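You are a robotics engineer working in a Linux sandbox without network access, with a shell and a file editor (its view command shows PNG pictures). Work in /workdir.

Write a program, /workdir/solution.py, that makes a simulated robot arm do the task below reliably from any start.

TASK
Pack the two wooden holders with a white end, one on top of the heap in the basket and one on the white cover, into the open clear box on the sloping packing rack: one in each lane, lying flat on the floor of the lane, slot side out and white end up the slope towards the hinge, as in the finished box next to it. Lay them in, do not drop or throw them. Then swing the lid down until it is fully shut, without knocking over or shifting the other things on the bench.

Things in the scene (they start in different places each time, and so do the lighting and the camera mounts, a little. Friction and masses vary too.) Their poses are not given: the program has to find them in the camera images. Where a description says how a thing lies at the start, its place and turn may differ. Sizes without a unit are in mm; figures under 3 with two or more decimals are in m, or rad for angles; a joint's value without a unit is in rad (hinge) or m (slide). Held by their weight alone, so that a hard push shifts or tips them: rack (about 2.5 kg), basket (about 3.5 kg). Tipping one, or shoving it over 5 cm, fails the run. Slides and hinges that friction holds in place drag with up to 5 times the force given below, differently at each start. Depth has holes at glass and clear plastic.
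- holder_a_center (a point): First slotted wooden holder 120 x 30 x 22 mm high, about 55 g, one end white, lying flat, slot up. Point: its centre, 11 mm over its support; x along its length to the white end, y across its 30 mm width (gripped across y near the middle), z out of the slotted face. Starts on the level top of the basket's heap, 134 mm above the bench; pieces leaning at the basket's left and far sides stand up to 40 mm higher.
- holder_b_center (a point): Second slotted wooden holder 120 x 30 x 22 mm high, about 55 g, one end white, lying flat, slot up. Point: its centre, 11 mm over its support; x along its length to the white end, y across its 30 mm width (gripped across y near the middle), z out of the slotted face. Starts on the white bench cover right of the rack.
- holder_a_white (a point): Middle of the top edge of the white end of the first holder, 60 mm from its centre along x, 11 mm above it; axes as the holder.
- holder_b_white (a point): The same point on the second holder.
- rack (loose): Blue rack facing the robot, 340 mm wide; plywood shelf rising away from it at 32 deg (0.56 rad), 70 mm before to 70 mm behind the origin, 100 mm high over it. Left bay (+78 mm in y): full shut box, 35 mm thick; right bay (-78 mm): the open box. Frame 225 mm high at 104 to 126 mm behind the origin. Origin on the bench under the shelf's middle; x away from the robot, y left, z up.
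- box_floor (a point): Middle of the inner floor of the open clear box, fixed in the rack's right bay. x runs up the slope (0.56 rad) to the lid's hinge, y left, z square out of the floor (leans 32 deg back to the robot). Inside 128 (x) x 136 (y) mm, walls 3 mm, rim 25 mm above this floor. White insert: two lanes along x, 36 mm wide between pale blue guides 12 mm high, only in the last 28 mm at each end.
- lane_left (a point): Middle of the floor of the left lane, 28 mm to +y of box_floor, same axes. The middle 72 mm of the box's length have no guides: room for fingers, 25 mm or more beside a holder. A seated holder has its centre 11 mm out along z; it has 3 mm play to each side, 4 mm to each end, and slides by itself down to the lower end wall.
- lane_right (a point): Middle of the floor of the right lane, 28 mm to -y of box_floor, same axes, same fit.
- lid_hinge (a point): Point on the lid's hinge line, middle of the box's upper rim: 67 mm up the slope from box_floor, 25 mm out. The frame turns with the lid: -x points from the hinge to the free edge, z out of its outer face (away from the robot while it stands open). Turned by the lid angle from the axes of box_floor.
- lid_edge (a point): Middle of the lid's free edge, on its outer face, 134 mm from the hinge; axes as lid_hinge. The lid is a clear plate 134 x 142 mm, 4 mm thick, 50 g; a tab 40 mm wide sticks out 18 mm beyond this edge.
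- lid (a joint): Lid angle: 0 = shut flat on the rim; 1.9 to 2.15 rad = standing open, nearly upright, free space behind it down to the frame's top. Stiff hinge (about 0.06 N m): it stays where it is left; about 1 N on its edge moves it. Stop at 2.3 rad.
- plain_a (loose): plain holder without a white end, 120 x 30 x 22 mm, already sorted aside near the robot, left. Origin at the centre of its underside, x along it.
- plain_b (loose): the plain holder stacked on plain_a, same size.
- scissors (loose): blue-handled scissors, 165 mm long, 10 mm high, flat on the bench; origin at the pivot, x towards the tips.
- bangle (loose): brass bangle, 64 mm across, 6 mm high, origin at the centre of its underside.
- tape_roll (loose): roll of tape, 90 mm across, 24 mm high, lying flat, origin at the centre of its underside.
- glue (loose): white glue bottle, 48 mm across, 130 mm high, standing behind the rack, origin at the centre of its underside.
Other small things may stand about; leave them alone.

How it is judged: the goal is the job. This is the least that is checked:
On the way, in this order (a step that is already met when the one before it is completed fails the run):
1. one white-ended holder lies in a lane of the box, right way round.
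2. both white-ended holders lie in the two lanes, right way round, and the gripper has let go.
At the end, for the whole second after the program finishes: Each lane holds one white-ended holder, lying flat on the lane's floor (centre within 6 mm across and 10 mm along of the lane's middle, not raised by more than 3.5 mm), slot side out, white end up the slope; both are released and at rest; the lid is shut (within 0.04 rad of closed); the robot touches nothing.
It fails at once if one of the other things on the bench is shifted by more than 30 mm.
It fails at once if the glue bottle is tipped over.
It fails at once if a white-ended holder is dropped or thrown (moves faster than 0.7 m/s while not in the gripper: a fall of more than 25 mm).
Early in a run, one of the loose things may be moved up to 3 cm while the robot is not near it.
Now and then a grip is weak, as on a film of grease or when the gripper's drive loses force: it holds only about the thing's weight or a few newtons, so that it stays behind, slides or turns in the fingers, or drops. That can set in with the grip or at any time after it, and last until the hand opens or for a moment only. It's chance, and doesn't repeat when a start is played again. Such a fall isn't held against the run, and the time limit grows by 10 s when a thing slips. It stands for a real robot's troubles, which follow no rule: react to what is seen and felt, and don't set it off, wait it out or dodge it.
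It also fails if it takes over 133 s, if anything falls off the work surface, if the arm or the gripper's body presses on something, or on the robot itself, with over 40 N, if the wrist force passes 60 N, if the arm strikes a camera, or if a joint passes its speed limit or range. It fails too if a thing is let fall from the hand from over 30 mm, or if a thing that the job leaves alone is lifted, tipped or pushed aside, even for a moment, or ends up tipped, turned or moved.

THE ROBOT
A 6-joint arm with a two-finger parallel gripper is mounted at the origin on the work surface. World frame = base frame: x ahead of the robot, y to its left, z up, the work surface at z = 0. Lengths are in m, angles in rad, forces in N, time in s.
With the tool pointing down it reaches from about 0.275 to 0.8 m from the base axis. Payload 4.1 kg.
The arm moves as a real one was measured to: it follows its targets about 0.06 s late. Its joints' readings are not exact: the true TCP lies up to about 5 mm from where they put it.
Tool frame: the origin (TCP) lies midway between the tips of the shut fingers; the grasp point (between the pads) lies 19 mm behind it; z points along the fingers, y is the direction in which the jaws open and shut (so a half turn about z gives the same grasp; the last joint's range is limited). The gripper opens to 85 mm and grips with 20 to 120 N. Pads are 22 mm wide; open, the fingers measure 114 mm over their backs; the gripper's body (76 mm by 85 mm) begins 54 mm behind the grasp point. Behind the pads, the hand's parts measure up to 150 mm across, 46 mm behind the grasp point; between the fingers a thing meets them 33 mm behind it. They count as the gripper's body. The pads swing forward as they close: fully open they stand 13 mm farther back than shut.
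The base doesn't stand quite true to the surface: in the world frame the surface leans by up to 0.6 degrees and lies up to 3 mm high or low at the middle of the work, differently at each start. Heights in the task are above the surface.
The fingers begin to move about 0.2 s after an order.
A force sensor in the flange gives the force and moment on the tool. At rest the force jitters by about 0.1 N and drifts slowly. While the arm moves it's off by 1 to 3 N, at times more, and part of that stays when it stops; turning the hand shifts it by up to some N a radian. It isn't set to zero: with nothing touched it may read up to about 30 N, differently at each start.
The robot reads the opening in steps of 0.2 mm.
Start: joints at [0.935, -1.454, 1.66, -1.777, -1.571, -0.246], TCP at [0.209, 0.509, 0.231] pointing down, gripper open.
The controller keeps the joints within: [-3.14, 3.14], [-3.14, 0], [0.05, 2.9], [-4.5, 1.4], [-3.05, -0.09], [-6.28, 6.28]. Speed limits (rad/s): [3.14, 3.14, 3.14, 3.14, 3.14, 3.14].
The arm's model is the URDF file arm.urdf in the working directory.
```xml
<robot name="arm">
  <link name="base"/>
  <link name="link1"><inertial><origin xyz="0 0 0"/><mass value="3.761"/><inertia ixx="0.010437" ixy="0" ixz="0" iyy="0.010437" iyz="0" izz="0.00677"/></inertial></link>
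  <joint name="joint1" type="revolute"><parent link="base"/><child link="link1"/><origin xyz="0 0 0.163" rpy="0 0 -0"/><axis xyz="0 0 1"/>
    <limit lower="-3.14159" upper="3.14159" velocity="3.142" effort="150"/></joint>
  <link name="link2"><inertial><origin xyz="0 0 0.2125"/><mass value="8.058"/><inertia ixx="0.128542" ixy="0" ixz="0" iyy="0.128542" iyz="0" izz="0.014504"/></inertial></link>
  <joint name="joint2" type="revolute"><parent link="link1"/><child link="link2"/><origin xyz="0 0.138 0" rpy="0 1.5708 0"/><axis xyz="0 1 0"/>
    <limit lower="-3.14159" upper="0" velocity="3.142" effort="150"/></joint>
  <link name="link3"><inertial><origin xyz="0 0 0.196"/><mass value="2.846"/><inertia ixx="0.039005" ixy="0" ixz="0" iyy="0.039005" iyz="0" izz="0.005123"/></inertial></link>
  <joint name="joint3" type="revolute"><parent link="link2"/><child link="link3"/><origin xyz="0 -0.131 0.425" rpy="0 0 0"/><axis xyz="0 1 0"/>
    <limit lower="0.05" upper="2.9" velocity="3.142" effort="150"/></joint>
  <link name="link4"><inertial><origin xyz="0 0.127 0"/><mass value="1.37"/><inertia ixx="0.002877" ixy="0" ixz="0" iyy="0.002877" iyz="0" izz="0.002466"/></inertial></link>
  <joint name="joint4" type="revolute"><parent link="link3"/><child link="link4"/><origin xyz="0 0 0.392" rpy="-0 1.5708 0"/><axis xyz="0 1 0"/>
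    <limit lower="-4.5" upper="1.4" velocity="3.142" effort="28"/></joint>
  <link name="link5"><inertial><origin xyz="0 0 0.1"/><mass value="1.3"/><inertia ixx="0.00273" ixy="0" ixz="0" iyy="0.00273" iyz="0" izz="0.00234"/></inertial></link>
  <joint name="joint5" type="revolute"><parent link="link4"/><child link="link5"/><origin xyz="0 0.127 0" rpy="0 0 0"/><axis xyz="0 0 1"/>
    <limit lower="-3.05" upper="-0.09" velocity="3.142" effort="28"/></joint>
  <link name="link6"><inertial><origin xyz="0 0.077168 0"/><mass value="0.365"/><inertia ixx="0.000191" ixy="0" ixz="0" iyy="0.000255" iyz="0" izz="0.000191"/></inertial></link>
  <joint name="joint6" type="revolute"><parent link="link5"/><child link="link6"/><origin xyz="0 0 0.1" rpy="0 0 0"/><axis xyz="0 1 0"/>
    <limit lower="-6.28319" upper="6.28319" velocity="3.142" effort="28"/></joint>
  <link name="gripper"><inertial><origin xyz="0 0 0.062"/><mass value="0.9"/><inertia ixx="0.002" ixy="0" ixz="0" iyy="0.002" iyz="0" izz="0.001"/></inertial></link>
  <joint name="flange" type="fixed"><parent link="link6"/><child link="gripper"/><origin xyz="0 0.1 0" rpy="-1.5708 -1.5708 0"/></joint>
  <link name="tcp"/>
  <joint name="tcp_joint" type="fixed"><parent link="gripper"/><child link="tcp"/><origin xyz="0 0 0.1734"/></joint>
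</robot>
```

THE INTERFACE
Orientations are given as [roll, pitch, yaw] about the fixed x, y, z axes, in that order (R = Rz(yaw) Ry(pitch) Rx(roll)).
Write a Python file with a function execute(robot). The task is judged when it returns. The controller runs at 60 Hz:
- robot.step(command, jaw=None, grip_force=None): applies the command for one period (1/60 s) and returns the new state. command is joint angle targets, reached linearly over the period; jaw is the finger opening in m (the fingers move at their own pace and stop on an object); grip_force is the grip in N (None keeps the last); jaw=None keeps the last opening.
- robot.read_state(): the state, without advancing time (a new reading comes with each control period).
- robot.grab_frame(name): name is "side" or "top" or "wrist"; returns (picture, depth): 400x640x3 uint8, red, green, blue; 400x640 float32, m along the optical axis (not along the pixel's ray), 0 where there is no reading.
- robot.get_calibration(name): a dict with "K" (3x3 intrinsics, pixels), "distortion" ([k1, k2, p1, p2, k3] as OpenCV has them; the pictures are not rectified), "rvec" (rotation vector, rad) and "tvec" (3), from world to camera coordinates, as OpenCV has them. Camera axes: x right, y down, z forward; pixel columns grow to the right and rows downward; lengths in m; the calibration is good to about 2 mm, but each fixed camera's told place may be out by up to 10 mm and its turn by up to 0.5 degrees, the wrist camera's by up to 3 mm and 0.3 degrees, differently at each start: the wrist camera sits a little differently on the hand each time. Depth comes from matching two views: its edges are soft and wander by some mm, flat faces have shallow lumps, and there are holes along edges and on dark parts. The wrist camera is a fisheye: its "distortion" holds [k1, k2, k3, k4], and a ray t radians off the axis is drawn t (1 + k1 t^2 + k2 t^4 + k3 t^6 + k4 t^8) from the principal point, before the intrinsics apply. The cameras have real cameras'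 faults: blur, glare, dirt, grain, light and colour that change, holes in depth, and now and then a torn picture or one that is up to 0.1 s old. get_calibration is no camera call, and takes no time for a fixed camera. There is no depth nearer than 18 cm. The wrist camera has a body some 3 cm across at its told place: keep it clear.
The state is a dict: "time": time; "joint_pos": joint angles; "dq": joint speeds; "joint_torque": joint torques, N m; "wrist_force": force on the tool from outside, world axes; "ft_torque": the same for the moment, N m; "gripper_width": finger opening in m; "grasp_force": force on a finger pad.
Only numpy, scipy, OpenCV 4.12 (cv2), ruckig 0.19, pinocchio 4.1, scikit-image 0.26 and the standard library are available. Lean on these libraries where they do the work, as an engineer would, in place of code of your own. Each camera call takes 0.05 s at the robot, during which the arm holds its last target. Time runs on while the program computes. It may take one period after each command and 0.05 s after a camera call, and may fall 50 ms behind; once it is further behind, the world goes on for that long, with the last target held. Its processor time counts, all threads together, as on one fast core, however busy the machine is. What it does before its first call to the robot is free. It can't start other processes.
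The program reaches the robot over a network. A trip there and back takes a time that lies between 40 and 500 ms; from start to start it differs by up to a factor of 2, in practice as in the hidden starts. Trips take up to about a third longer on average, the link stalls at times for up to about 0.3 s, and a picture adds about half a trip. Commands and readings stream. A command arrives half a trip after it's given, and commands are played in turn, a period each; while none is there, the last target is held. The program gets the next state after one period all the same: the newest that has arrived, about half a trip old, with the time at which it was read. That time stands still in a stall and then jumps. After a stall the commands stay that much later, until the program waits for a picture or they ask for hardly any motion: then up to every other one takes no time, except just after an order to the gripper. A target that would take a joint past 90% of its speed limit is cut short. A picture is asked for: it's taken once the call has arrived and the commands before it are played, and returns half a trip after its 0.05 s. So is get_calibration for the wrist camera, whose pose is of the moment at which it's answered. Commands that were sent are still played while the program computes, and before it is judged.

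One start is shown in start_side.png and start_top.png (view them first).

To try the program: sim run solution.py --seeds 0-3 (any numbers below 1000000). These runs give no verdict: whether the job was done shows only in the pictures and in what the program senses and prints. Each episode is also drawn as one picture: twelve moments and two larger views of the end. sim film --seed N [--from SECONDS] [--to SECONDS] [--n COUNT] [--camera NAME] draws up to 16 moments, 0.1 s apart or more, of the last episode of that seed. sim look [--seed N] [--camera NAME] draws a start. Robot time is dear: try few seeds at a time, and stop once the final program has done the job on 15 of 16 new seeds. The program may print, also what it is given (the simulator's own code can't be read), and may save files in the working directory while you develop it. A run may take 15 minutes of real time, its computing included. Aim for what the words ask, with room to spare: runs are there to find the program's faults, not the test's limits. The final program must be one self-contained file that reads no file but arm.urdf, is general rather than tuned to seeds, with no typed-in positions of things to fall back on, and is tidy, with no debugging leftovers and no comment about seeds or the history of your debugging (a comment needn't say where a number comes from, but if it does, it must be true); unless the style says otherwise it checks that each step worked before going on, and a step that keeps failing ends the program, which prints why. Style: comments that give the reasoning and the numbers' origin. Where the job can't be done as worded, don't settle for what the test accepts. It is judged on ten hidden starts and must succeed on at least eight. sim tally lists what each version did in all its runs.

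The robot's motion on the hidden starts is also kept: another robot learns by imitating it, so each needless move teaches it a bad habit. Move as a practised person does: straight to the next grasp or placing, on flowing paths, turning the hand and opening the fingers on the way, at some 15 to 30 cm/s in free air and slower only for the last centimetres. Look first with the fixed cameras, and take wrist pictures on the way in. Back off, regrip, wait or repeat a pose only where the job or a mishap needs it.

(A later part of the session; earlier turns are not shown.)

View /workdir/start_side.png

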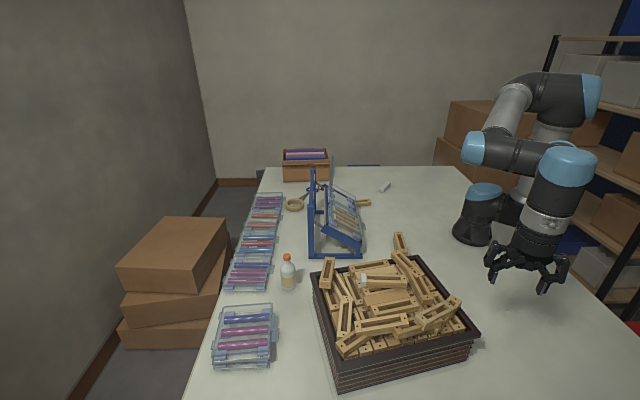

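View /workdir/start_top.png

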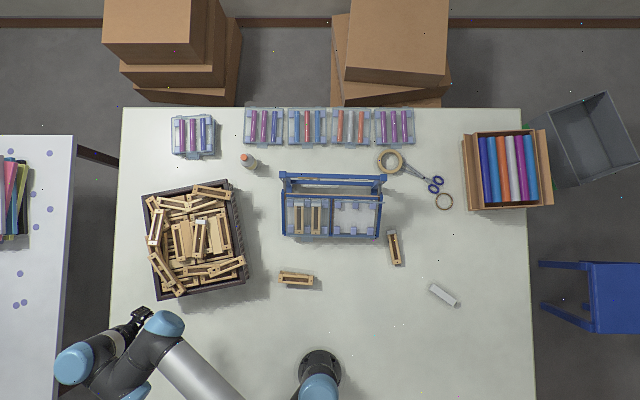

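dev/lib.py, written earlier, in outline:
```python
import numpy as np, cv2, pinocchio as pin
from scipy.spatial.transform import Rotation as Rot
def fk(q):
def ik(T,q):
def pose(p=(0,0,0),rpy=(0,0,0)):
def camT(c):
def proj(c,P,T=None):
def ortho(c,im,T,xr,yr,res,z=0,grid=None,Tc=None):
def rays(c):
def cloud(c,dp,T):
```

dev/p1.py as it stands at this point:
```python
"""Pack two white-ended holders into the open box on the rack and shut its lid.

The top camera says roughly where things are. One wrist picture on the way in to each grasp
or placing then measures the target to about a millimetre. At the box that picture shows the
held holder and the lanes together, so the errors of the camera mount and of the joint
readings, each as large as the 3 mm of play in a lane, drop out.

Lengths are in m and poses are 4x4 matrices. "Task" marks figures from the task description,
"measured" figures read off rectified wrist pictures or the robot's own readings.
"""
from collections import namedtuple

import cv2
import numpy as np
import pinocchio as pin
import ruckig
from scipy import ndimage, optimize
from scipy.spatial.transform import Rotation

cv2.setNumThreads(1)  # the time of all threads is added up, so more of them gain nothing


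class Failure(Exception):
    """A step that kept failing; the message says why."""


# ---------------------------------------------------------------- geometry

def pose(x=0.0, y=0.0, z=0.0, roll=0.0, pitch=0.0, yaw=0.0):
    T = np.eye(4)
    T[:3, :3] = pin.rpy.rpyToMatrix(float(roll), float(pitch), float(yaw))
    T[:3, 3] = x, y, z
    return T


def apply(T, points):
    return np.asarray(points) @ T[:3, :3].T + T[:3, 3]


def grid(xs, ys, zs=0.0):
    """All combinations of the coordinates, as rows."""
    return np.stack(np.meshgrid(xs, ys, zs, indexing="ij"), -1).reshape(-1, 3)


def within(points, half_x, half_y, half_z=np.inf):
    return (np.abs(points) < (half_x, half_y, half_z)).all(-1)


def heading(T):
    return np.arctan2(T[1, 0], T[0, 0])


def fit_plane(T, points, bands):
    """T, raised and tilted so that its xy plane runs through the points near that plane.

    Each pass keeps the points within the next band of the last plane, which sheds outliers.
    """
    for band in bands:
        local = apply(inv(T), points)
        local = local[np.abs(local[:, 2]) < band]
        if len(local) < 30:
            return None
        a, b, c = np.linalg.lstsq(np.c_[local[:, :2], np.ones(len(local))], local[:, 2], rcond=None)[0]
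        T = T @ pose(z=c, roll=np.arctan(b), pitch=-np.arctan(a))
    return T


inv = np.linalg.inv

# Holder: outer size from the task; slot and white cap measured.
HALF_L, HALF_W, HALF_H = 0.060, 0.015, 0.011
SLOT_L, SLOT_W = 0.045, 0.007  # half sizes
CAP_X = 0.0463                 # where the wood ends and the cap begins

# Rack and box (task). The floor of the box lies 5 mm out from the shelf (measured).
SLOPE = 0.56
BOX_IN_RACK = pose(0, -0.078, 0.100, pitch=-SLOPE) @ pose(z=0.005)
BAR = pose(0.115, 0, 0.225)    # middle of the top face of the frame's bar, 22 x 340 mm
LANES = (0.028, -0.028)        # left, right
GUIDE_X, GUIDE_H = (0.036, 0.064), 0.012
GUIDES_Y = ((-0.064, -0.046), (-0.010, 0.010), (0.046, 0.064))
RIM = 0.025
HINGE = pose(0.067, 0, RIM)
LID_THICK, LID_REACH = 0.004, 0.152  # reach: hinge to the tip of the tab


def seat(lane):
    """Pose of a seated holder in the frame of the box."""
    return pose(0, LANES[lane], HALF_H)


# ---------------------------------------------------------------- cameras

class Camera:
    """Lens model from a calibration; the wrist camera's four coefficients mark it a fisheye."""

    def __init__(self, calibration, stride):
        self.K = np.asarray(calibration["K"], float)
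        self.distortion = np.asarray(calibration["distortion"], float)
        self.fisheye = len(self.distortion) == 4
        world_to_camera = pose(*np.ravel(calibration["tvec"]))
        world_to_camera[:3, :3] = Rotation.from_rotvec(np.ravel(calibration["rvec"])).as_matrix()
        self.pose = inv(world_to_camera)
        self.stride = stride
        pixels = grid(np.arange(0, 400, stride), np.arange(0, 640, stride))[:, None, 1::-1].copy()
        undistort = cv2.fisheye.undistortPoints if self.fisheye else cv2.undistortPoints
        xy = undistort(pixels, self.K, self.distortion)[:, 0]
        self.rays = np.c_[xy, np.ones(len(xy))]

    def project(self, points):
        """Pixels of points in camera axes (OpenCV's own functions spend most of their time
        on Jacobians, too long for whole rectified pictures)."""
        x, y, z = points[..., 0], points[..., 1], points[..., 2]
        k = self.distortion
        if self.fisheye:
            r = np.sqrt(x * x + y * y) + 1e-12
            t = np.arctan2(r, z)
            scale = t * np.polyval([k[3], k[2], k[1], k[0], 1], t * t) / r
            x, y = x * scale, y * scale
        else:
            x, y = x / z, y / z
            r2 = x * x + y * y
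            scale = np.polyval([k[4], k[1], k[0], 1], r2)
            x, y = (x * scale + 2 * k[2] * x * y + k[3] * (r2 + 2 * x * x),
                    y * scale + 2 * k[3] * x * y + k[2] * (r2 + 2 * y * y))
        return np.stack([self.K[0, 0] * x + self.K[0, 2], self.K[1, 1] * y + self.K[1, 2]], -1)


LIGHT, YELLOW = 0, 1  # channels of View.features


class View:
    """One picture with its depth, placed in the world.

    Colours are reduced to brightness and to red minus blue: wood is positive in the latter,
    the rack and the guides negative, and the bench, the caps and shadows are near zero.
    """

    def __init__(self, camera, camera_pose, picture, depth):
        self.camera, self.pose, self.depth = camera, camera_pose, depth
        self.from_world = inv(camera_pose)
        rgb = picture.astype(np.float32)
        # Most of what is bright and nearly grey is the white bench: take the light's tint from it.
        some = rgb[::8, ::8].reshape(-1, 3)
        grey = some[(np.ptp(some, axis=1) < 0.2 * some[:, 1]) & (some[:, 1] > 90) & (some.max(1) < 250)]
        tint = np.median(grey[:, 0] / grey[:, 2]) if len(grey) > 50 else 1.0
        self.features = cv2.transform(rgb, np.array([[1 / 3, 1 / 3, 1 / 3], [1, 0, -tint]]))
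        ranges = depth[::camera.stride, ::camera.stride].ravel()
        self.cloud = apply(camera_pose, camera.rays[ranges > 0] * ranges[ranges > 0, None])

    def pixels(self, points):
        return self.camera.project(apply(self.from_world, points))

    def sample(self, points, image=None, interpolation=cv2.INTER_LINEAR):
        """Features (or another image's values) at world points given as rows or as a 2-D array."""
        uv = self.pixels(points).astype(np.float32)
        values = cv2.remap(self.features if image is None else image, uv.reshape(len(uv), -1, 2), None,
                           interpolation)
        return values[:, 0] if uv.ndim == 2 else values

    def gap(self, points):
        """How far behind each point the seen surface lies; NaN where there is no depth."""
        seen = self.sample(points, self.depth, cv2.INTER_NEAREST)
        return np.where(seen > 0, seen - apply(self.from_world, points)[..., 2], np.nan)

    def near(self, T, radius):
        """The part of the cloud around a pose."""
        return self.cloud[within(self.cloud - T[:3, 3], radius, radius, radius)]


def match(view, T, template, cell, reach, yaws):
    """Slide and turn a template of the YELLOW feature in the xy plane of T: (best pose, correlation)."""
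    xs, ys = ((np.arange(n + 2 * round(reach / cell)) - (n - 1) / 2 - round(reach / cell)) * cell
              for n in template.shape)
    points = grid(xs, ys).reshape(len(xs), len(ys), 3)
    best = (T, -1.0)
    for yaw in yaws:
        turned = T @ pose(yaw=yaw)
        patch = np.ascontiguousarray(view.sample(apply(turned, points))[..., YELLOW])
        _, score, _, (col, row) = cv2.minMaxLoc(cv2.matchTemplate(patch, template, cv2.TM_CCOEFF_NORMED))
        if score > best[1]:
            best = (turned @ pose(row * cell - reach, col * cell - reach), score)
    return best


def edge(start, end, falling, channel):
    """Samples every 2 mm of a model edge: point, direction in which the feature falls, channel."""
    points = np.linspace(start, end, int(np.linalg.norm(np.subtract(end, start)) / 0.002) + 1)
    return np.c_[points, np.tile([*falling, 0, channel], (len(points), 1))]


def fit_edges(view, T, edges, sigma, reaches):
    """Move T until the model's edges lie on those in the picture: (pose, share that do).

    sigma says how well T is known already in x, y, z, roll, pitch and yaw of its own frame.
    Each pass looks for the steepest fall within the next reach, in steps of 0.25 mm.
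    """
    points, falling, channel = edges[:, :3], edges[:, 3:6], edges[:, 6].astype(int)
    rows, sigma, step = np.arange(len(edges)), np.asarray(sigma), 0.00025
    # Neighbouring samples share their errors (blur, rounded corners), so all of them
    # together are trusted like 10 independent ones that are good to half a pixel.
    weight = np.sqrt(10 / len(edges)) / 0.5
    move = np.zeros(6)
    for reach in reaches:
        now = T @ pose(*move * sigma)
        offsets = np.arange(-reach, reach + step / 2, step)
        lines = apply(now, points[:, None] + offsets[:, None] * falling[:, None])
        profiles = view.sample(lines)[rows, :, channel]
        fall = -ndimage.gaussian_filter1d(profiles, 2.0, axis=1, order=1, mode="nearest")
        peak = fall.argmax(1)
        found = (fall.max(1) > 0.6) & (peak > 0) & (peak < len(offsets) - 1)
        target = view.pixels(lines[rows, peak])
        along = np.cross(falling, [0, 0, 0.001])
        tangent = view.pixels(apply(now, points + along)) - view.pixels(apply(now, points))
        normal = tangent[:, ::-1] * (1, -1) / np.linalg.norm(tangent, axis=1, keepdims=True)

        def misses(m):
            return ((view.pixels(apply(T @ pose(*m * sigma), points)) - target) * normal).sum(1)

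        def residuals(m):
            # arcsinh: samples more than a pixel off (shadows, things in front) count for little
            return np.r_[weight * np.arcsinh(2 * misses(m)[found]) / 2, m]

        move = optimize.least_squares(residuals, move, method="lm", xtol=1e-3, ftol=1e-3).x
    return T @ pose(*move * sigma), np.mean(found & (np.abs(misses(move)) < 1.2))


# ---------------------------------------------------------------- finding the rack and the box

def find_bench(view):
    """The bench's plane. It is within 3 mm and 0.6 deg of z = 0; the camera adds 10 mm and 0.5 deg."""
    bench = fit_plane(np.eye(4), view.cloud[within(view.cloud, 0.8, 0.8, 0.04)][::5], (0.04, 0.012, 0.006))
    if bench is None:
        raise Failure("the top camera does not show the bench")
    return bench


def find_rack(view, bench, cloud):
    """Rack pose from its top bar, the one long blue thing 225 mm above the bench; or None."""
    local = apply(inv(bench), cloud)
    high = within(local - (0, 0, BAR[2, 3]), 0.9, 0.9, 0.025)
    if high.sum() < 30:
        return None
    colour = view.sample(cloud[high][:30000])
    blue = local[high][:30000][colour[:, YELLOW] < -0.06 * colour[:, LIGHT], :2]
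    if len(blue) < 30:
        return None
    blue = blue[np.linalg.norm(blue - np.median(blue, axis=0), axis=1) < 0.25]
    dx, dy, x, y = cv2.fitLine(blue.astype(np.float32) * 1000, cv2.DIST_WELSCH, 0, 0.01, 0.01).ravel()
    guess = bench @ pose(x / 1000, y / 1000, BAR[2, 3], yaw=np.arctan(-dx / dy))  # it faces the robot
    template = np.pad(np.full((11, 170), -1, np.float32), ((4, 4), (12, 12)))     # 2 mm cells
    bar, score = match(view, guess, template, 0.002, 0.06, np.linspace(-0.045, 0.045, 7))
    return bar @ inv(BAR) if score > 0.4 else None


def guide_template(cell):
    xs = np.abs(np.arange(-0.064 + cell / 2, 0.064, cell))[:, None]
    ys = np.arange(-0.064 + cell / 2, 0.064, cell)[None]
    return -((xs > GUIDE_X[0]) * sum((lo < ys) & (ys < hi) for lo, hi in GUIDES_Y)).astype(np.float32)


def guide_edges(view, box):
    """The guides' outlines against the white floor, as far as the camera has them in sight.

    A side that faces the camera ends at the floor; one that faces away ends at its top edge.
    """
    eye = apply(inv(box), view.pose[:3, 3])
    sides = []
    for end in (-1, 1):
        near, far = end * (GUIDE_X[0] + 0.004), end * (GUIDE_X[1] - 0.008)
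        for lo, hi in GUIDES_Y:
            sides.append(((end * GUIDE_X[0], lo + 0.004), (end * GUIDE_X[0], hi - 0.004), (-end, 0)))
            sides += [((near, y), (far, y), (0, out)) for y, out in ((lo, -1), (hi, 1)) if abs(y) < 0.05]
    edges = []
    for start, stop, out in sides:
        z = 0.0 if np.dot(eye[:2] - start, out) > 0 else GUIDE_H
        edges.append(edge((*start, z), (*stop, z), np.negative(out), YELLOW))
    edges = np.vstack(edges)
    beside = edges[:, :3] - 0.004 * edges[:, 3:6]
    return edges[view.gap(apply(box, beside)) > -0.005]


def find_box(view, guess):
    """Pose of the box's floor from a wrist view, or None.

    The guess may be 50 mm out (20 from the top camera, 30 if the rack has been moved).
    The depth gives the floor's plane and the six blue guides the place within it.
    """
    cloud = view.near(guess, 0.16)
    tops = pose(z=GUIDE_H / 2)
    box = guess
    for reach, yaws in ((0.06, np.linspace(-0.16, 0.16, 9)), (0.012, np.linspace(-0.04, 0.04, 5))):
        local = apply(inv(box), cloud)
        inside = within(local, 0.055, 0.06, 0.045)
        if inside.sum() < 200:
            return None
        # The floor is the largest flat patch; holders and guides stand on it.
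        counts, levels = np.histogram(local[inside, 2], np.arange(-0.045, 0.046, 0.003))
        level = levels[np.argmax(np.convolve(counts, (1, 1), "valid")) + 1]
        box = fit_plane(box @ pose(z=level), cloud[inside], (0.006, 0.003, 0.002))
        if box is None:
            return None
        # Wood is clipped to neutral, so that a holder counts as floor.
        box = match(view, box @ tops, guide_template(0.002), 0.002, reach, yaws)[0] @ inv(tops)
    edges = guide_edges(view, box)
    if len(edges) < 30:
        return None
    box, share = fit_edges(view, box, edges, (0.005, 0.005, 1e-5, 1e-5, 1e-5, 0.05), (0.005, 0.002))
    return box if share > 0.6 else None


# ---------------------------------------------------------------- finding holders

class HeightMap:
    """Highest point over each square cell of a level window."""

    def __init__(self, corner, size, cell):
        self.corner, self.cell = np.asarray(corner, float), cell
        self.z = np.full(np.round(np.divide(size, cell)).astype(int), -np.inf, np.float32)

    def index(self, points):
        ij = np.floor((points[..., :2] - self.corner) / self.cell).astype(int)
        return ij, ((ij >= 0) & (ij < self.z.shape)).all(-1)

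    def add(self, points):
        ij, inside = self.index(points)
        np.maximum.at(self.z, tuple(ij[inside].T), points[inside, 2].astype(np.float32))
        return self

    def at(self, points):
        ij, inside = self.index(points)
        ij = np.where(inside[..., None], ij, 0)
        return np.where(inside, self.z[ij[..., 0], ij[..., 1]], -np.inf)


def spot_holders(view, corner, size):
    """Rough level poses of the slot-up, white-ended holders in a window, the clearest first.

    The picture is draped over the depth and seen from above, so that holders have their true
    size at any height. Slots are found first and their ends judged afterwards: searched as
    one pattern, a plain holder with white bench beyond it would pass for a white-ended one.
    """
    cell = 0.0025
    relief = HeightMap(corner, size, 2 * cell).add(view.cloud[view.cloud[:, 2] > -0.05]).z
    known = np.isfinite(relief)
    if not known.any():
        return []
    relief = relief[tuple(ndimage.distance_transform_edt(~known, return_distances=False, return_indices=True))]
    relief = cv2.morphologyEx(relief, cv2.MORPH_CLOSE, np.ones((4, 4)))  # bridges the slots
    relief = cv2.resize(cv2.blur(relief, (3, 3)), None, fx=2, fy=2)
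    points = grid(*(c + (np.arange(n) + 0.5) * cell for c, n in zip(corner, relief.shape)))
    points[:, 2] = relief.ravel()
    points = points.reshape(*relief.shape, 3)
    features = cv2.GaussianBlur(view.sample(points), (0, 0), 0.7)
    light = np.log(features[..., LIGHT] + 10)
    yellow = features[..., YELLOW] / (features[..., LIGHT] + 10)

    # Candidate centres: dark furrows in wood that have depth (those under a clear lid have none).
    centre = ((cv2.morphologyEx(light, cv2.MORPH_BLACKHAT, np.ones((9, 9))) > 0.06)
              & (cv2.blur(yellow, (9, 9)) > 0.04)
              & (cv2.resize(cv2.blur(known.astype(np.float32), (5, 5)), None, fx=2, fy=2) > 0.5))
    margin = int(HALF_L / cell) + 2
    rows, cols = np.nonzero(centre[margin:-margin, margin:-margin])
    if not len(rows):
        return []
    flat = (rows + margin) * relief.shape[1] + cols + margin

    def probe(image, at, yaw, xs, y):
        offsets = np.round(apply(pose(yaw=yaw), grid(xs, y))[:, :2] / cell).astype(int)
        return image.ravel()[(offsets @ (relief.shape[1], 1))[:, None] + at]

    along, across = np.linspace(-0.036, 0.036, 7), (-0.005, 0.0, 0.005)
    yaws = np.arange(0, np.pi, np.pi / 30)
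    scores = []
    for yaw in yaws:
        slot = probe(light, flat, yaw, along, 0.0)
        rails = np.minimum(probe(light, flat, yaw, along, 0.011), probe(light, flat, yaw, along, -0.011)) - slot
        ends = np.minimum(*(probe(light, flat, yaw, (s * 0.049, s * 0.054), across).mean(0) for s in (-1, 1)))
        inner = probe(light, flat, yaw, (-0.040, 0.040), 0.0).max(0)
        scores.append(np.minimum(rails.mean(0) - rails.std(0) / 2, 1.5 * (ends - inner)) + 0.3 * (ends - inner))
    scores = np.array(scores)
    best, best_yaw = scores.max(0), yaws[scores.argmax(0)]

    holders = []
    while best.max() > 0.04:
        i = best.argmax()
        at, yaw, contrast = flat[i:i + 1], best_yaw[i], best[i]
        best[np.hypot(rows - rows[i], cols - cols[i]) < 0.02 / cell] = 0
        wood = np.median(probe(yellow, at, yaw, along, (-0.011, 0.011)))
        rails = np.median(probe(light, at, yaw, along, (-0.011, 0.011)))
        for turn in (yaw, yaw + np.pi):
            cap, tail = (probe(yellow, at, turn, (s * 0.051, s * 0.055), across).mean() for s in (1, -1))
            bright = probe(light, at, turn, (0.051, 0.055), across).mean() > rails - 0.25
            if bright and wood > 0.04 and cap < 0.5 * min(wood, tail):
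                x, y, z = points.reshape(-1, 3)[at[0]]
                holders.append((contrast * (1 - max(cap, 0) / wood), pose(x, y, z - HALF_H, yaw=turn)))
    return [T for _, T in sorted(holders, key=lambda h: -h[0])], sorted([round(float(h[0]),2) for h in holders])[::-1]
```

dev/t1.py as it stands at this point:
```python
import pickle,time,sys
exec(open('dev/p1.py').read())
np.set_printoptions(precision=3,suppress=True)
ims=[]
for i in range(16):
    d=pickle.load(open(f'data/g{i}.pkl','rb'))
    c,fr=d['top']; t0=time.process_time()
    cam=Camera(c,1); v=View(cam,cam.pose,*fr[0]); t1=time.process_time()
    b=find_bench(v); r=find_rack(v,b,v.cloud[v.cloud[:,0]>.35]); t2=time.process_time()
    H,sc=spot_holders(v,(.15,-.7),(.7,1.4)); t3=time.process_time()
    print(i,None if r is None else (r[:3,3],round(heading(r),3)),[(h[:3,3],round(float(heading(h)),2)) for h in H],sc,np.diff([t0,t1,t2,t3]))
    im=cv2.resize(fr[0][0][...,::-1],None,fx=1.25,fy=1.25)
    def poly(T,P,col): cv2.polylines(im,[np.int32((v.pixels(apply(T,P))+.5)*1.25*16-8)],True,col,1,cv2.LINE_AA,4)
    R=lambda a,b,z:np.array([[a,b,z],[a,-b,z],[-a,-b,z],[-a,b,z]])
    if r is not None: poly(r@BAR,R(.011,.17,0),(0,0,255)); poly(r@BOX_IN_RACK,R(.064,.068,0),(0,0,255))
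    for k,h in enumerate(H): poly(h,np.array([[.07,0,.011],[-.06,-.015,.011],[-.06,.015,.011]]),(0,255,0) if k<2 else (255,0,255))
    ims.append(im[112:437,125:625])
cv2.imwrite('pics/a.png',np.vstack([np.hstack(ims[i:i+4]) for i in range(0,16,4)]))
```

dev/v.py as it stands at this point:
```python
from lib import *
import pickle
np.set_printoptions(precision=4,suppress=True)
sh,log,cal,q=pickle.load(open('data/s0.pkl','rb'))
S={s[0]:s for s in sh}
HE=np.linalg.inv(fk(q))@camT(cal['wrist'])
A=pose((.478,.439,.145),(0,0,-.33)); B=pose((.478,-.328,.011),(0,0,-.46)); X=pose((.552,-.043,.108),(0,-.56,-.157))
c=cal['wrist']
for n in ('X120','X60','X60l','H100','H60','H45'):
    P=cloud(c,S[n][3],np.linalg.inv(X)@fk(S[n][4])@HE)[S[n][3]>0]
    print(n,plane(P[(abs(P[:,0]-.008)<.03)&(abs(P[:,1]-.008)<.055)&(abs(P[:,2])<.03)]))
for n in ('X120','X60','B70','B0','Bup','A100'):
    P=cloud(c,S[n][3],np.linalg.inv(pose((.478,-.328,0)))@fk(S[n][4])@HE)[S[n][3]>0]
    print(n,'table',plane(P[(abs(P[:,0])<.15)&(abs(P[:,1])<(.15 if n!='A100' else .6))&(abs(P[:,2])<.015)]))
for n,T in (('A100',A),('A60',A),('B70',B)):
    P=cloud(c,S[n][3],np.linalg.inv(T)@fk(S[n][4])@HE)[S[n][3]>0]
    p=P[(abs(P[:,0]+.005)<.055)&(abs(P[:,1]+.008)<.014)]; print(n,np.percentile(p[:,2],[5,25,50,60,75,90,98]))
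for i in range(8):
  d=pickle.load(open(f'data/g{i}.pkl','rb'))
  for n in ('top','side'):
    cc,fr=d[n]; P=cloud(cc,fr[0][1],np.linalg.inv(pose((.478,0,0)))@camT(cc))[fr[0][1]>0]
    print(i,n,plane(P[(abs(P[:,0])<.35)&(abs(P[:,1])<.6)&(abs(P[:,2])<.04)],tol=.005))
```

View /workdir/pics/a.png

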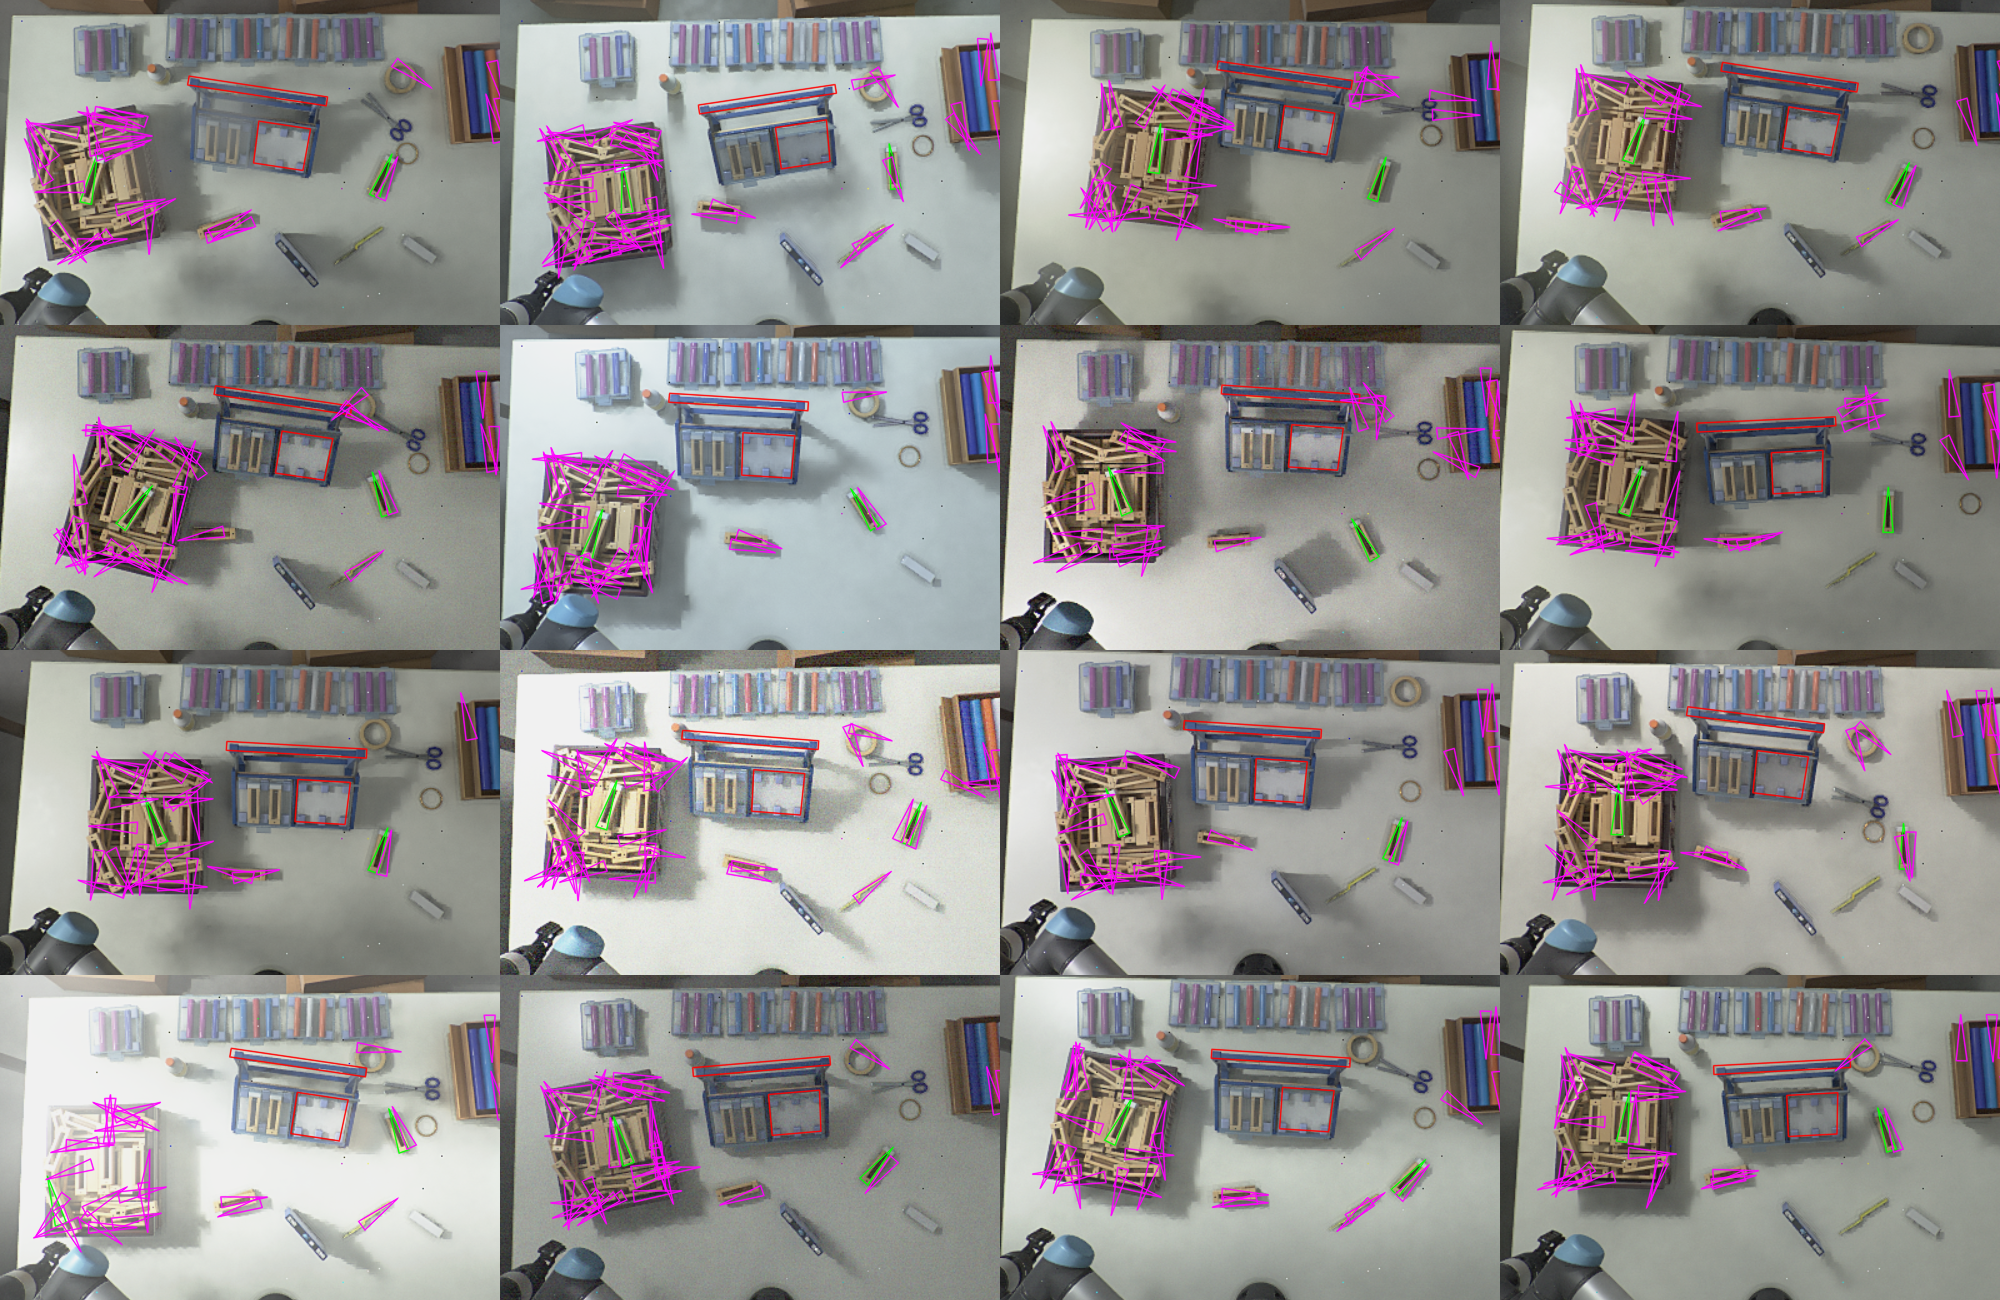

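```bash
cd /workdir; python3 - <<'E'
s=open('dev/p1.py').read()
s=s.replace('''    def gap(self, points):
        """How far behind each point the seen surface lies; NaN where there is no depth."""
        seen = self.sample(points, self.depth, cv2.INTER_NEAREST)
        return np.where(seen > 0, seen - apply(self.from_world, points)[..., 2], np.nan)
''','''    def surface(self, points):
        """What the camera sees when it looks towards each point; NaN where there is no depth."""
        seen = self.sample(points, self.depth, cv2.INTER_NEAREST)
        scale = np.where(seen > 0, seen / apply(self.from_world, points)[:, 2], np.nan)
        return self.pose[:3, 3] + (points - self.pose[:3, 3]) * scale[:, None]
''')
s=s.replace('''    return edges[view.gap(apply(box, beside)) > -0.005]''','''    return edges[apply(inv(box), view.surface(apply(box, beside)))[:, 2] < 0.005]''')
s=s.replace('''    """Slide and turn a template of the YELLOW feature in the xy plane of T: (best pose, correlation)."""''','''    """Slide and turn a template in the xy plane of T: (best pose, correlation).

    A template has either both features or YELLOW alone.
    """''')
s=s.replace("for n in template.shape)","for n in template.shape[:2])")
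s=s.replace("patch = np.ascontiguousarray(view.sample(apply(turned, points))[..., YELLOW])","""patch = view.sample(apply(turned, points))
        patch = patch if template.ndim == 3 else patch[..., YELLOW].copy()""")
s=s.replace("        # Wood is clipped to neutral, so that a holder counts as floor.\n","")
i=s.index('def spot_holders')
s=s[:i]+'''def holder_template(cell):
    """The slotted face in both features, in units of the wood's brightness (measured)."""
    x, y, _ = grid(np.arange(-HALF_L + cell / 2, HALF_L, cell),
                   np.arange(-HALF_W + cell / 2, HALF_W, cell)).reshape(round(2 * HALF_L / cell), -1, 3).T
    template = np.full((*x.T.shape, 2), (1.0, 0.5), np.float32)
    template[((np.abs(x) < SLOT_L) & (np.abs(y) < SLOT_W)).T] = (0.35, 0.25)
    template[x.T > CAP_X] = (1.1, 0.0)
    return cv2.GaussianBlur(template, (0, 0), 0.7)


TOP_FACE = pose(z=HALF_H)
RAILS = grid(np.linspace(-0.05, 0.05, 26), (-0.012, -0.010, 0.010, 0.012))
CAP = grid((0.051, 0.053, 0.055), np.linspace(-0.008, 0.008, 5))


def whiteness(view, face):
    """1 if the +x end of the face is white and the rest wood; about 0 if both ends are alike."""
    (cap, cap_y), (tail, tail_y), (rail, rail_y) = (np.median(view.sample(apply(face, p)), axis=0)
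                                                    for p in (CAP, -CAP, RAILS))
    wood = min(tail_y / (tail + 1), rail_y / (rail + 1))
    if wood < 0.03 or cap < 0.7 * rail:
        return 0.0
    return float(np.clip(1 - cap_y / cap / wood, 0, 1))


def measure_holder(view, guess):
    """Holder pose from a guess within about 10 mm and 0.1 rad: (pose, confidence from 0 to 1).

    Only the wrist camera is near enough for its depth to tell the height and tilt of a face.
    """
    face = guess @ TOP_FACE
    passes = ((0.002, 0.012, np.linspace(-0.1, 0.1, 5)), (0.001, 0.004, np.linspace(-0.04, 0.04, 5)))
    for cell, reach, yaws in passes if view.camera.fisheye else passes[:1]:
        if view.camera.fisheye:
            face = fit_plane(face, view.surface(apply(face, RAILS)), (0.035, 0.008, 0.003))
            if face is None:
                return guess, 0.0
        face, score = match(view, face, holder_template(cell), cell, reach, yaws)
    return face @ inv(TOP_FACE), score * min(1.0, whiteness(view, face) / 0.7)


def spot_slots(view, corner, size):
    """Level poses of the slot-like things in a window, those with the whitest +x end first.

    The picture is draped over the depth and seen from above, so that holders have their true
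    size at any height. Slots are found first and their ends judged afterwards: searched as
    one pattern, a plain holder with white bench beyond it would pass for a white-ended one.
    """
    cell = 0.0025
    relief = HeightMap(corner, size, 2 * cell).add(view.cloud[view.cloud[:, 2] > -0.05]).z
    known = np.isfinite(relief)
    if not known.any():
        return []
    nearest = ndimage.distance_transform_edt(~known, return_distances=False, return_indices=True)
    relief = cv2.morphologyEx(relief[tuple(nearest)], cv2.MORPH_CLOSE, np.ones((5, 5)))  # bridges the slots
    relief = cv2.resize(cv2.blur(relief, (3, 3)), None, fx=2, fy=2)
    points = grid(*(c + (np.arange(n) + 0.5) * cell for c, n in zip(corner, relief.shape)))
    points[:, 2] = relief.ravel()
    features = cv2.GaussianBlur(view.sample(points.reshape(*relief.shape, 3)), (0, 0), 0.7)
    light = np.log(features[..., LIGHT] + 10)
    yellow = features[..., YELLOW] / (features[..., LIGHT] + 10)

    # Candidate centres: dark furrows in wood that have depth (those under a clear lid have none).
    centres = ((cv2.morphologyEx(light, cv2.MORPH_BLACKHAT, np.ones((9, 9))) > 0.06)
               & (cv2.blur(yellow, (9, 9)) > 0.04)
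               & (cv2.resize(cv2.blur(known.astype(np.float32), (5, 5)), None, fx=2, fy=2) > 0.5))
    margin = int(HALF_L / cell) + 2
    rows, cols = np.nonzero(centres[margin:-margin, margin:-margin])
    if not len(rows):
        return []
    flat = (rows + margin) * relief.shape[1] + cols + margin

    def probe(image, at, yaw, xs, ys):
        offsets = np.round(apply(pose(yaw=yaw), grid(xs, ys))[:, :2] / cell).astype(int)
        return image.ravel()[(offsets @ (relief.shape[1], 1))[:, None] + at]

    # A slot is darker than both rails all along, and ends in brighter wood. The probes leave
    # room for a holder that is foreshortened by lying on the rack's slope.
    along, across, ends = np.linspace(-0.035, 0.035, 7), (-0.005, 0.0, 0.005), np.array([0.048, 0.052])
    yaws = np.arange(0, np.pi, np.pi / 30)
    scores = []
    for yaw in yaws:
        slot = probe(light, flat, yaw, along, 0.0)
        rails = np.minimum(*(probe(light, flat, yaw, along, y) for y in (-0.011, 0.011))) - slot
        blocks = (np.minimum(*(probe(light, flat, yaw, s * ends, across).mean(0) for s in (-1, 1)))
                  - np.maximum(slot[0], slot[-1]))
        scores.append(np.minimum(rails.mean(0) - rails.std(0) / 2, 1.5 * blocks) + 0.3 * blocks)
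    best, best_yaw = np.max(scores, 0), yaws[np.argmax(scores, 0)]

    slots = []
    while best.max() > 0.04 and len(slots) < 60:
        i = best.argmax()
        at, yaw = flat[i:i + 1], best_yaw[i]
        ahead, behind = (probe(yellow, at, yaw, s * (ends + 0.003), across).mean() for s in (1, -1))
        white = min(1.0, abs(ahead - behind) / max(ahead, behind, 0.04))
        x, y, z = points[at[0]]
        slots.append((best[i] * (0.2 + white), pose(x, y, z - HALF_H, yaw=yaw + np.pi * (ahead > behind))))
        best[np.hypot(rows - rows[i], cols - cols[i]) < 0.02 / cell] = 0
    return [T for _, T in sorted(slots, key=lambda s: -s[0])]


def find_holders(view, slots, count):
    """The first `count` of the slots that prove to be white-ended holders."""
    holders = []
    for guess in slots[:10]:
        holder, confidence = measure_holder(view, guess)
        DBG.append(round(confidence,2))
        if confidence > 0.65 and all(np.linalg.norm((holder - h)[:3, 3]) > 0.02 for h in holders):
            holders.append(holder)
        if len(holders) == count:
            break
    return holders


def held_edges():
    """The edges of a held holder that the wrist camera sees between and ahead of the fingers.

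    The camera sits to the holder's left, so it sees the slot's right wall, and of the slot's
    long edges only the left is sharp. The cap's outline is lost against the white floor.
    """
    def top(x0, y0, x1, y1, falling, channel):
        return edge((x0, y0, HALF_H), (x1, y1, HALF_H), falling, channel)

    return np.vstack([top(-0.012, HALF_W, 0.043, HALF_W, (0, 1), YELLOW),
                      top(-0.012, -HALF_W, 0.043, -HALF_W, (0, -1), YELLOW),
                      top(-0.020, SLOT_W, 0.043, SLOT_W, (0, -1), LIGHT),
                      top(CAP_X, -0.013, CAP_X, 0.013, (1, 0), YELLOW),
                      top(SLOT_L, -0.004, SLOT_L, 0.006, (-1, 0), LIGHT)])
DBG=[]
'''
open('dev/p1.py','w').write(s)
E
cat > dev/t1.py <<'E'
import pickle,time,sys
exec(open('dev/p1.py').read())
np.set_printoptions(precision=3,suppress=True)
f=lambda h:np.r_[h[:3,3]*1000,np.degrees(pin.rpy.matrixToRpy(h[:3,:3].copy()))].round(1).tolist()
for i in range(16):
    d=pickle.load(open(f'data/g{i}.pkl','rb'))
    for n in ('top','side'):
        c,fr=d[n]; cam=Camera(c,1); v=View(cam,cam.pose,*fr[0]); t0=time.process_time()
        DBG.clear(); H=find_holders(v,spot_slots(v,(.15,-.7),(.7,1.4)),9)
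        print(i,n,[f(h)[:3]+f(h)[5:] for h in H],DBG,round(time.process_time()-t0,2))
E
python3 dev/t1.py
cat > dev/t2.py <<'E'
import pickle,time,sys
sys.path.insert(0,'dev')
from lib import fk
exec(open('dev/p1.py').read())
f=lambda h:None if h is None else np.r_[h[:3,3]*1000,np.degrees(pin.rpy.matrixToRpy(h[:3,:3].copy()))].round(1).tolist()
sh,log,cal,q=pickle.load(open('data/s0.pkl','rb'))
S={s[0]:s for s in sh}
cam=Camera(cal['wrist'],2); HE=inv(fk(q))@cam.pose
V={n:View(cam,fk(s[4])@HE,s[2],s[3]) for n,s in S.items() if s[1]=='wrist'}
for n,c in (('A100',(.478,.439)),('A60',(.478,.439)),('B70',(.478,-.328)),('X120',(.478,-.328))):
    t0=time.process_time();DBG.clear(); H=find_holders(V[n],spot_slots(V[n],np.subtract(c,.14),(.28,.28)),9); print(n,[f(h) for h in H],DBG,time.process_time()-t0)
    if n=='B70': B=H[0]
X=pose(.552,-.043,.108,0,-.56,-.157)
for n in ('X120','X60','X60l','H100','H60','H45'):
  for dx in ((0,0),(.04,-.03),(-.04,.03)):
    t0=time.process_time(); b=find_box(V[n],pose(*dx)@X); print(n,f(b),round(time.process_time()-t0,3))
hold=inv(fk(S['Bg'][4]))@B; print('prior',f(hold))
hold0=pose(z=-.003+.0,roll=np.pi)@pose(-.006,0,0); hold0[2,3]=hold[2,3]
for n in ('Bg','Bup','H100','H60','H45'):
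    T=fk(S[n][4])
    for sg in ((.005,.003,.001,.005,.01,.01),(.005,.003,.01,.005,.2,.01)):
        t0=time.process_time();h,share=fit_edges(V[n],T@hold0,held_edges(),sg,(.005,.002)); print(n,f(inv(T)@h),round(share,2),round(time.process_time()-t0,3))
E
python3 dev/t2.py
```

```text
0 top [[477.3, -330.6, 9.8, -26.9], [478.2, 438.1, 149.5, -17.7]] [0.96, 0.95, 0.05, 0.0, 0.55, 0.35, 0.0, 0.0, 0.25, 0.26] 0.38
0 side [[468.8, 436.2, 145.5, -15.1]] [0.54, 0.58, 0.0, 0.55, 0.88, 0.5, 0.58, 0.63, 0.41, 0.38] 0.35
1 top [[488.2, -343.7, 8.0, 2.9], [446.3, 381.3, 146.4, 8.9], [343.4, 312.4, 122.4, -74.9]] [0.94, 0.91, 0.09, 0.0, 0.0, 0.0, 0.73, 0.09, 0.0, 0.42] 0.36
1 side [[453.2, 364.1, 140.7, 8.9]] [0.91, 0.54, 0.0, 0.0, 0.0, 0.59, 0.14, 0.0, 0.17, 0.0] 0.35
2 top [[543.2, 303.5, 134.8, -6.0], [470.1, -307.5, -4.0, -18.0]] [0.93, 0.95, 0.0, 0.0, 0.0, 0.0, 0.44, 0.0, 0.0, 0.0] 0.38
2 side [] [0.0, 0.33, 0.0, 0.37, 0.39, 0.22, 0.32, 0.36, 0.02, 0.32] 0.37
3 top [[438.0, -367.2, 3.5, -26.9], [543.2, 358.1, 141.2, -18.0]] [0.96, 0.91, 0.0, 0.0, 0.16, 0.0, 0.0, 0.0, 0.44, 0.0] 0.38
3 side [[543.1, 368.1, 146.3, -18.3]] [0.17, 0.0, 0.36, 0.51, 0.87, 0.0, 0.49, 0.16, 0.47, 0.0] 0.35
4 top [[503.8, -333.7, 13.5, 20.9], [459.6, 329.1, 155.5, -33.1]] [0.94, 0.95, 0.22, 0.03, 0.56, 0.53, 0.29, 0.13, 0.41, 0.43] 0.38
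4 side [[463.2, 336.5, 140.7, -32.9]] [0.5, 0.0, 0.57, 0.53, 0.0, 0.88, 0.0, 0.55, 0.42, 0.48] 0.35
5 top [[391.2, 433.8, 148.2, -18.0], [437.1, -274.8, 8.3, 32.9]] [0.93, 0.9, 0.46, 0.53, 0.0, 0.0, 0.0, 0.0, 0.0, 0.25] 0.35
5 side [] [0.52, 0.0, 0.0, 0.59, 0.55, 0.0, 0.0, 0.0, 0.01, 0.19] 0.32
6 top [[498.1, 372.0, 143.7, 20.9], [369.5, -289.7, 8.6, 26.9]] [0.94, 0.94, 0.58, 0.0, 0.0, 0.0, 0.0, 0.0, 0.0, 0.0] 0.37
6 side [[501.9, 385.5, 151.4, 20.9]] [0.27, 0.43, 0.47, 0.81, 0.56, 0.0, 0.0, 0.0, 0.21, 0.0] 0.35
7 top [[449.3, -371.2, 7.3, -0.3], [493.2, 325.6, 141.9, -18.0]] [0.92, 0.95, 0.0, 0.0, 0.18, 0.44, 0.0, 0.34, 0.34, 0.0] 0.38
7 side [[485.1, 317.5, 145.1, -18.0]] [0.08, 0.46, 0.0, 0.57, 0.02, 0.86, 0.58, 0.0, 0.47, 0.35] 0.35
8 top [[478.1, 302.1, 143.4, 24.0], [413.7, -303.7, 5.1, -15.1], [534.2, 277.3, 104.8, 90.0]] [0.95, 0.96, 0.0, 0.42, 0.0, 0.71, 0.0, 0.0, 0.02, 0.0] 0.37
8 side [[483.1, 309.6, 149.5, 24.0]] [0.0, 0.58, 0.82, 0.49, 0.45, 0.0, 0.0, 0.0, 0.61, 0.54] 0.34
9 top [[482.4, -412.9, 7.3, -24.0], [555.0, 417.3, 136.1, -20.9]] [0.94, 0.5, 0.9, 0.48, 0.36, 0.0, 0.15, 0.0, 0.34, 0.0] 0.37
9 side [[545.6, 419.4, 133.6, -18.3]] [0.87, 0.51, 0.58, 0.0, 0.58, 0.47, 0.2, 0.37, 0.29, 0.0] 0.38
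10 top [[411.2, -381.2, 5.4, -15.1], [478.1, 382.0, 150.2, 21.1]] [0.95, 0.94, 0.0, 0.0, 0.59, 0.0, 0.38, 0.54, 0.0, 0.56] 0.39
10 side [[473.8, 386.2, 142.6, 23.7]] [0.88, 0.54, 0.3, 0.48, 0.0, 0.44, 0.0, 0.0, 0.4, 0.0] 0.36
11 top [[415.2, -393.6, 3.1, 2.9], [513.1, 385.8, 137.9, 2.9]] [0.93, 0.91, 0.0, 0.0, 0.38, 0.62, 0.0, 0.48, 0.0, 0.0] 0.38
11 side [[513.9, 379.3, 146.1, 3.1]] [0.53, 0.2, 0.0, 0.9, 0.51, 0.0, 0.08, 0.0, 0.55, 0.0] 0.35
12 top [[523.1, -355.5, 7.7, 20.9]] [0.88, 0.0, 0.6, 0.0, 0.0, 0.0, 0.0, 0.0, 0.0, 0.09] 0.35
12 side [[464.8, 438.6, 147.0, 2.9]] [0.03, 0.84, 0.55, 0.59, 0.0, 0.0, 0.42, 0.0, 0.06, 0.57] 0.37
13 top [[430.3, -305.0, 9.3, -38.9], [507.0, 386.9, 148.3, 20.9]] [0.94, 0.92, 0.3, 0.0, 0.54, 0.01, 0.0, 0.0, 0.42, 0.0] 0.38
13 side [[496.2, 378.8, 149.9, 20.9]] [0.92, 0.53, 0.4, 0.52, 0.48, 0.24, 0.35, 0.34, 0.0, 0.0] 0.35
14 top [[383.8, -411.2, 10.8, -42.0], [518.1, 377.9, 141.3, -24.0]] [0.94, 0.95, 0.14, 0.0, 0.0, 0.0, 0.12, 0.0, 0.0, 0.0] 0.38
14 side [[528.4, 364.5, 137.8, -24.0]] [0.04, 0.49, 0.33, 0.88, 0.42, 0.41, 0.17, 0.46, 0.51, 0.0] 0.37
15 top [[540.7, 391.0, 140.0, -6.0], [526.2, -321.2, -5.3, 18.0]] [0.93, 0.91, 0.0, 0.47, 0.29, 0.0, 0.29, 0.0, 0.0, 0.47] 0.38
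15 side [[536.2, 386.2, 140.2, -5.7]] [0.91, 0.49, 0.58, 0.0, 0.0, 0.53, 0.63, 0.53, 0.0, 0.0] 0.37
A100 [[469.4, 433.9, 152.4, -0.4, -0.0, -17.1]] [0.87, 0.1, 0.0, 0.0, 0.23, 0.23, 0.0, 0.0, 0.0, 0.0] 0.11163583300000002
A60 [[470.3, 433.8, 152.9, 0.8, -0.0, -16.5]] [0.85, 0.36, 0.51, 0.0, 0.26, 0.12, 0.0, 0.02, 0.0, 0.51] 0.10185414800000014
B70 [[470.7, -333.4, 14.4, 0.6, 0.0, -26.7]] [0.95, 0.0, 0.0, 0.4, 0.0] 0.06450941500000007
X120 [[471.9, -334.6, 12.0, 2.8, -0.4, -25.7]] [0.81, 0.0, 0.0, 0.47, 0.29, 0.26] 0.07282901799999997
X120 [559.5, -36.0, 107.9, 0.2, -32.1, -8.2] 0.029
X120 [561.0, -36.1, 108.9, 0.3, -32.1, -8.2] 0.027
X120 [561.0, -36.1, 108.9, 0.2, -32.1, -8.2] 0.027
X60 [559.5, -36.0, 108.2, 0.3, -32.2, -8.3] 0.028
X60 [561.3, -36.3, 109.3, 0.2, -32.2, -8.3] 0.027
X60 [559.5, -36.0, 108.2, 0.3, -32.2, -8.3] 0.029
X60l None 0.026
X60l None 0.027
X60l None 0.026
H100 [568.8, 19.1, 109.0, -0.0, -32.2, -8.0] 0.026
H100 [561.1, -36.2, 109.1, 0.2, -32.2, -8.2] 0.026
H100 [568.8, 19.1, 109.1, 0.0, -32.2, -8.0] 0.025
H60 None 0.031
H60 [561.1, -36.4, 109.2, 0.1, -32.2, -8.0] 0.027
H60 None 0.026
H45 [561.1, -36.7, 109.4, 0.2, -32.2, -8.2] 0.026
H45 [561.1, -36.9, 109.5, 0.1, -32.2, -8.0] 0.025
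H45 [561.0, -36.5, 109.3, 0.4, -32.2, -8.5] 0.026
prior [-4.2, 8.1, -6.4, -179.4, -0.0, 0.4]
Bg [-4.1, -0.4, -6.3, 180.0, 0.1, 0.0] 0.82 0.006
Bg [-3.6, -0.3, -5.9, 180.0, 1.6, -0.2] 0.82 0.006
Bup [-4.3, -0.4, -6.0, -180.0, -0.0, -0.1] 0.84 0.006
Bup [-4.3, -0.3, -5.5, 180.0, 0.4, -0.1] 0.88 0.006
H100 [-4.1, -0.4, -6.5, 180.0, 0.1, 0.0] 0.83 0.005
H100 [-3.3, -0.3, -5.6, 180.0, 2.6, -0.2] 0.83 0.006
H60 [-4.1, -0.4, -6.5, 180.0, 0.1, 0.0] 0.84 0.006
H60 [-3.4, -0.3, -5.7, 180.0, 2.3, -0.2] 0.83 0.006
H45 [-4.2, -0.4, -6.2, -180.0, 0.0, -0.1] 0.89 0.006
H45 [-3.9, -0.3, -5.5, 180.0, 1.3, -0.2] 0.89 0.006
```

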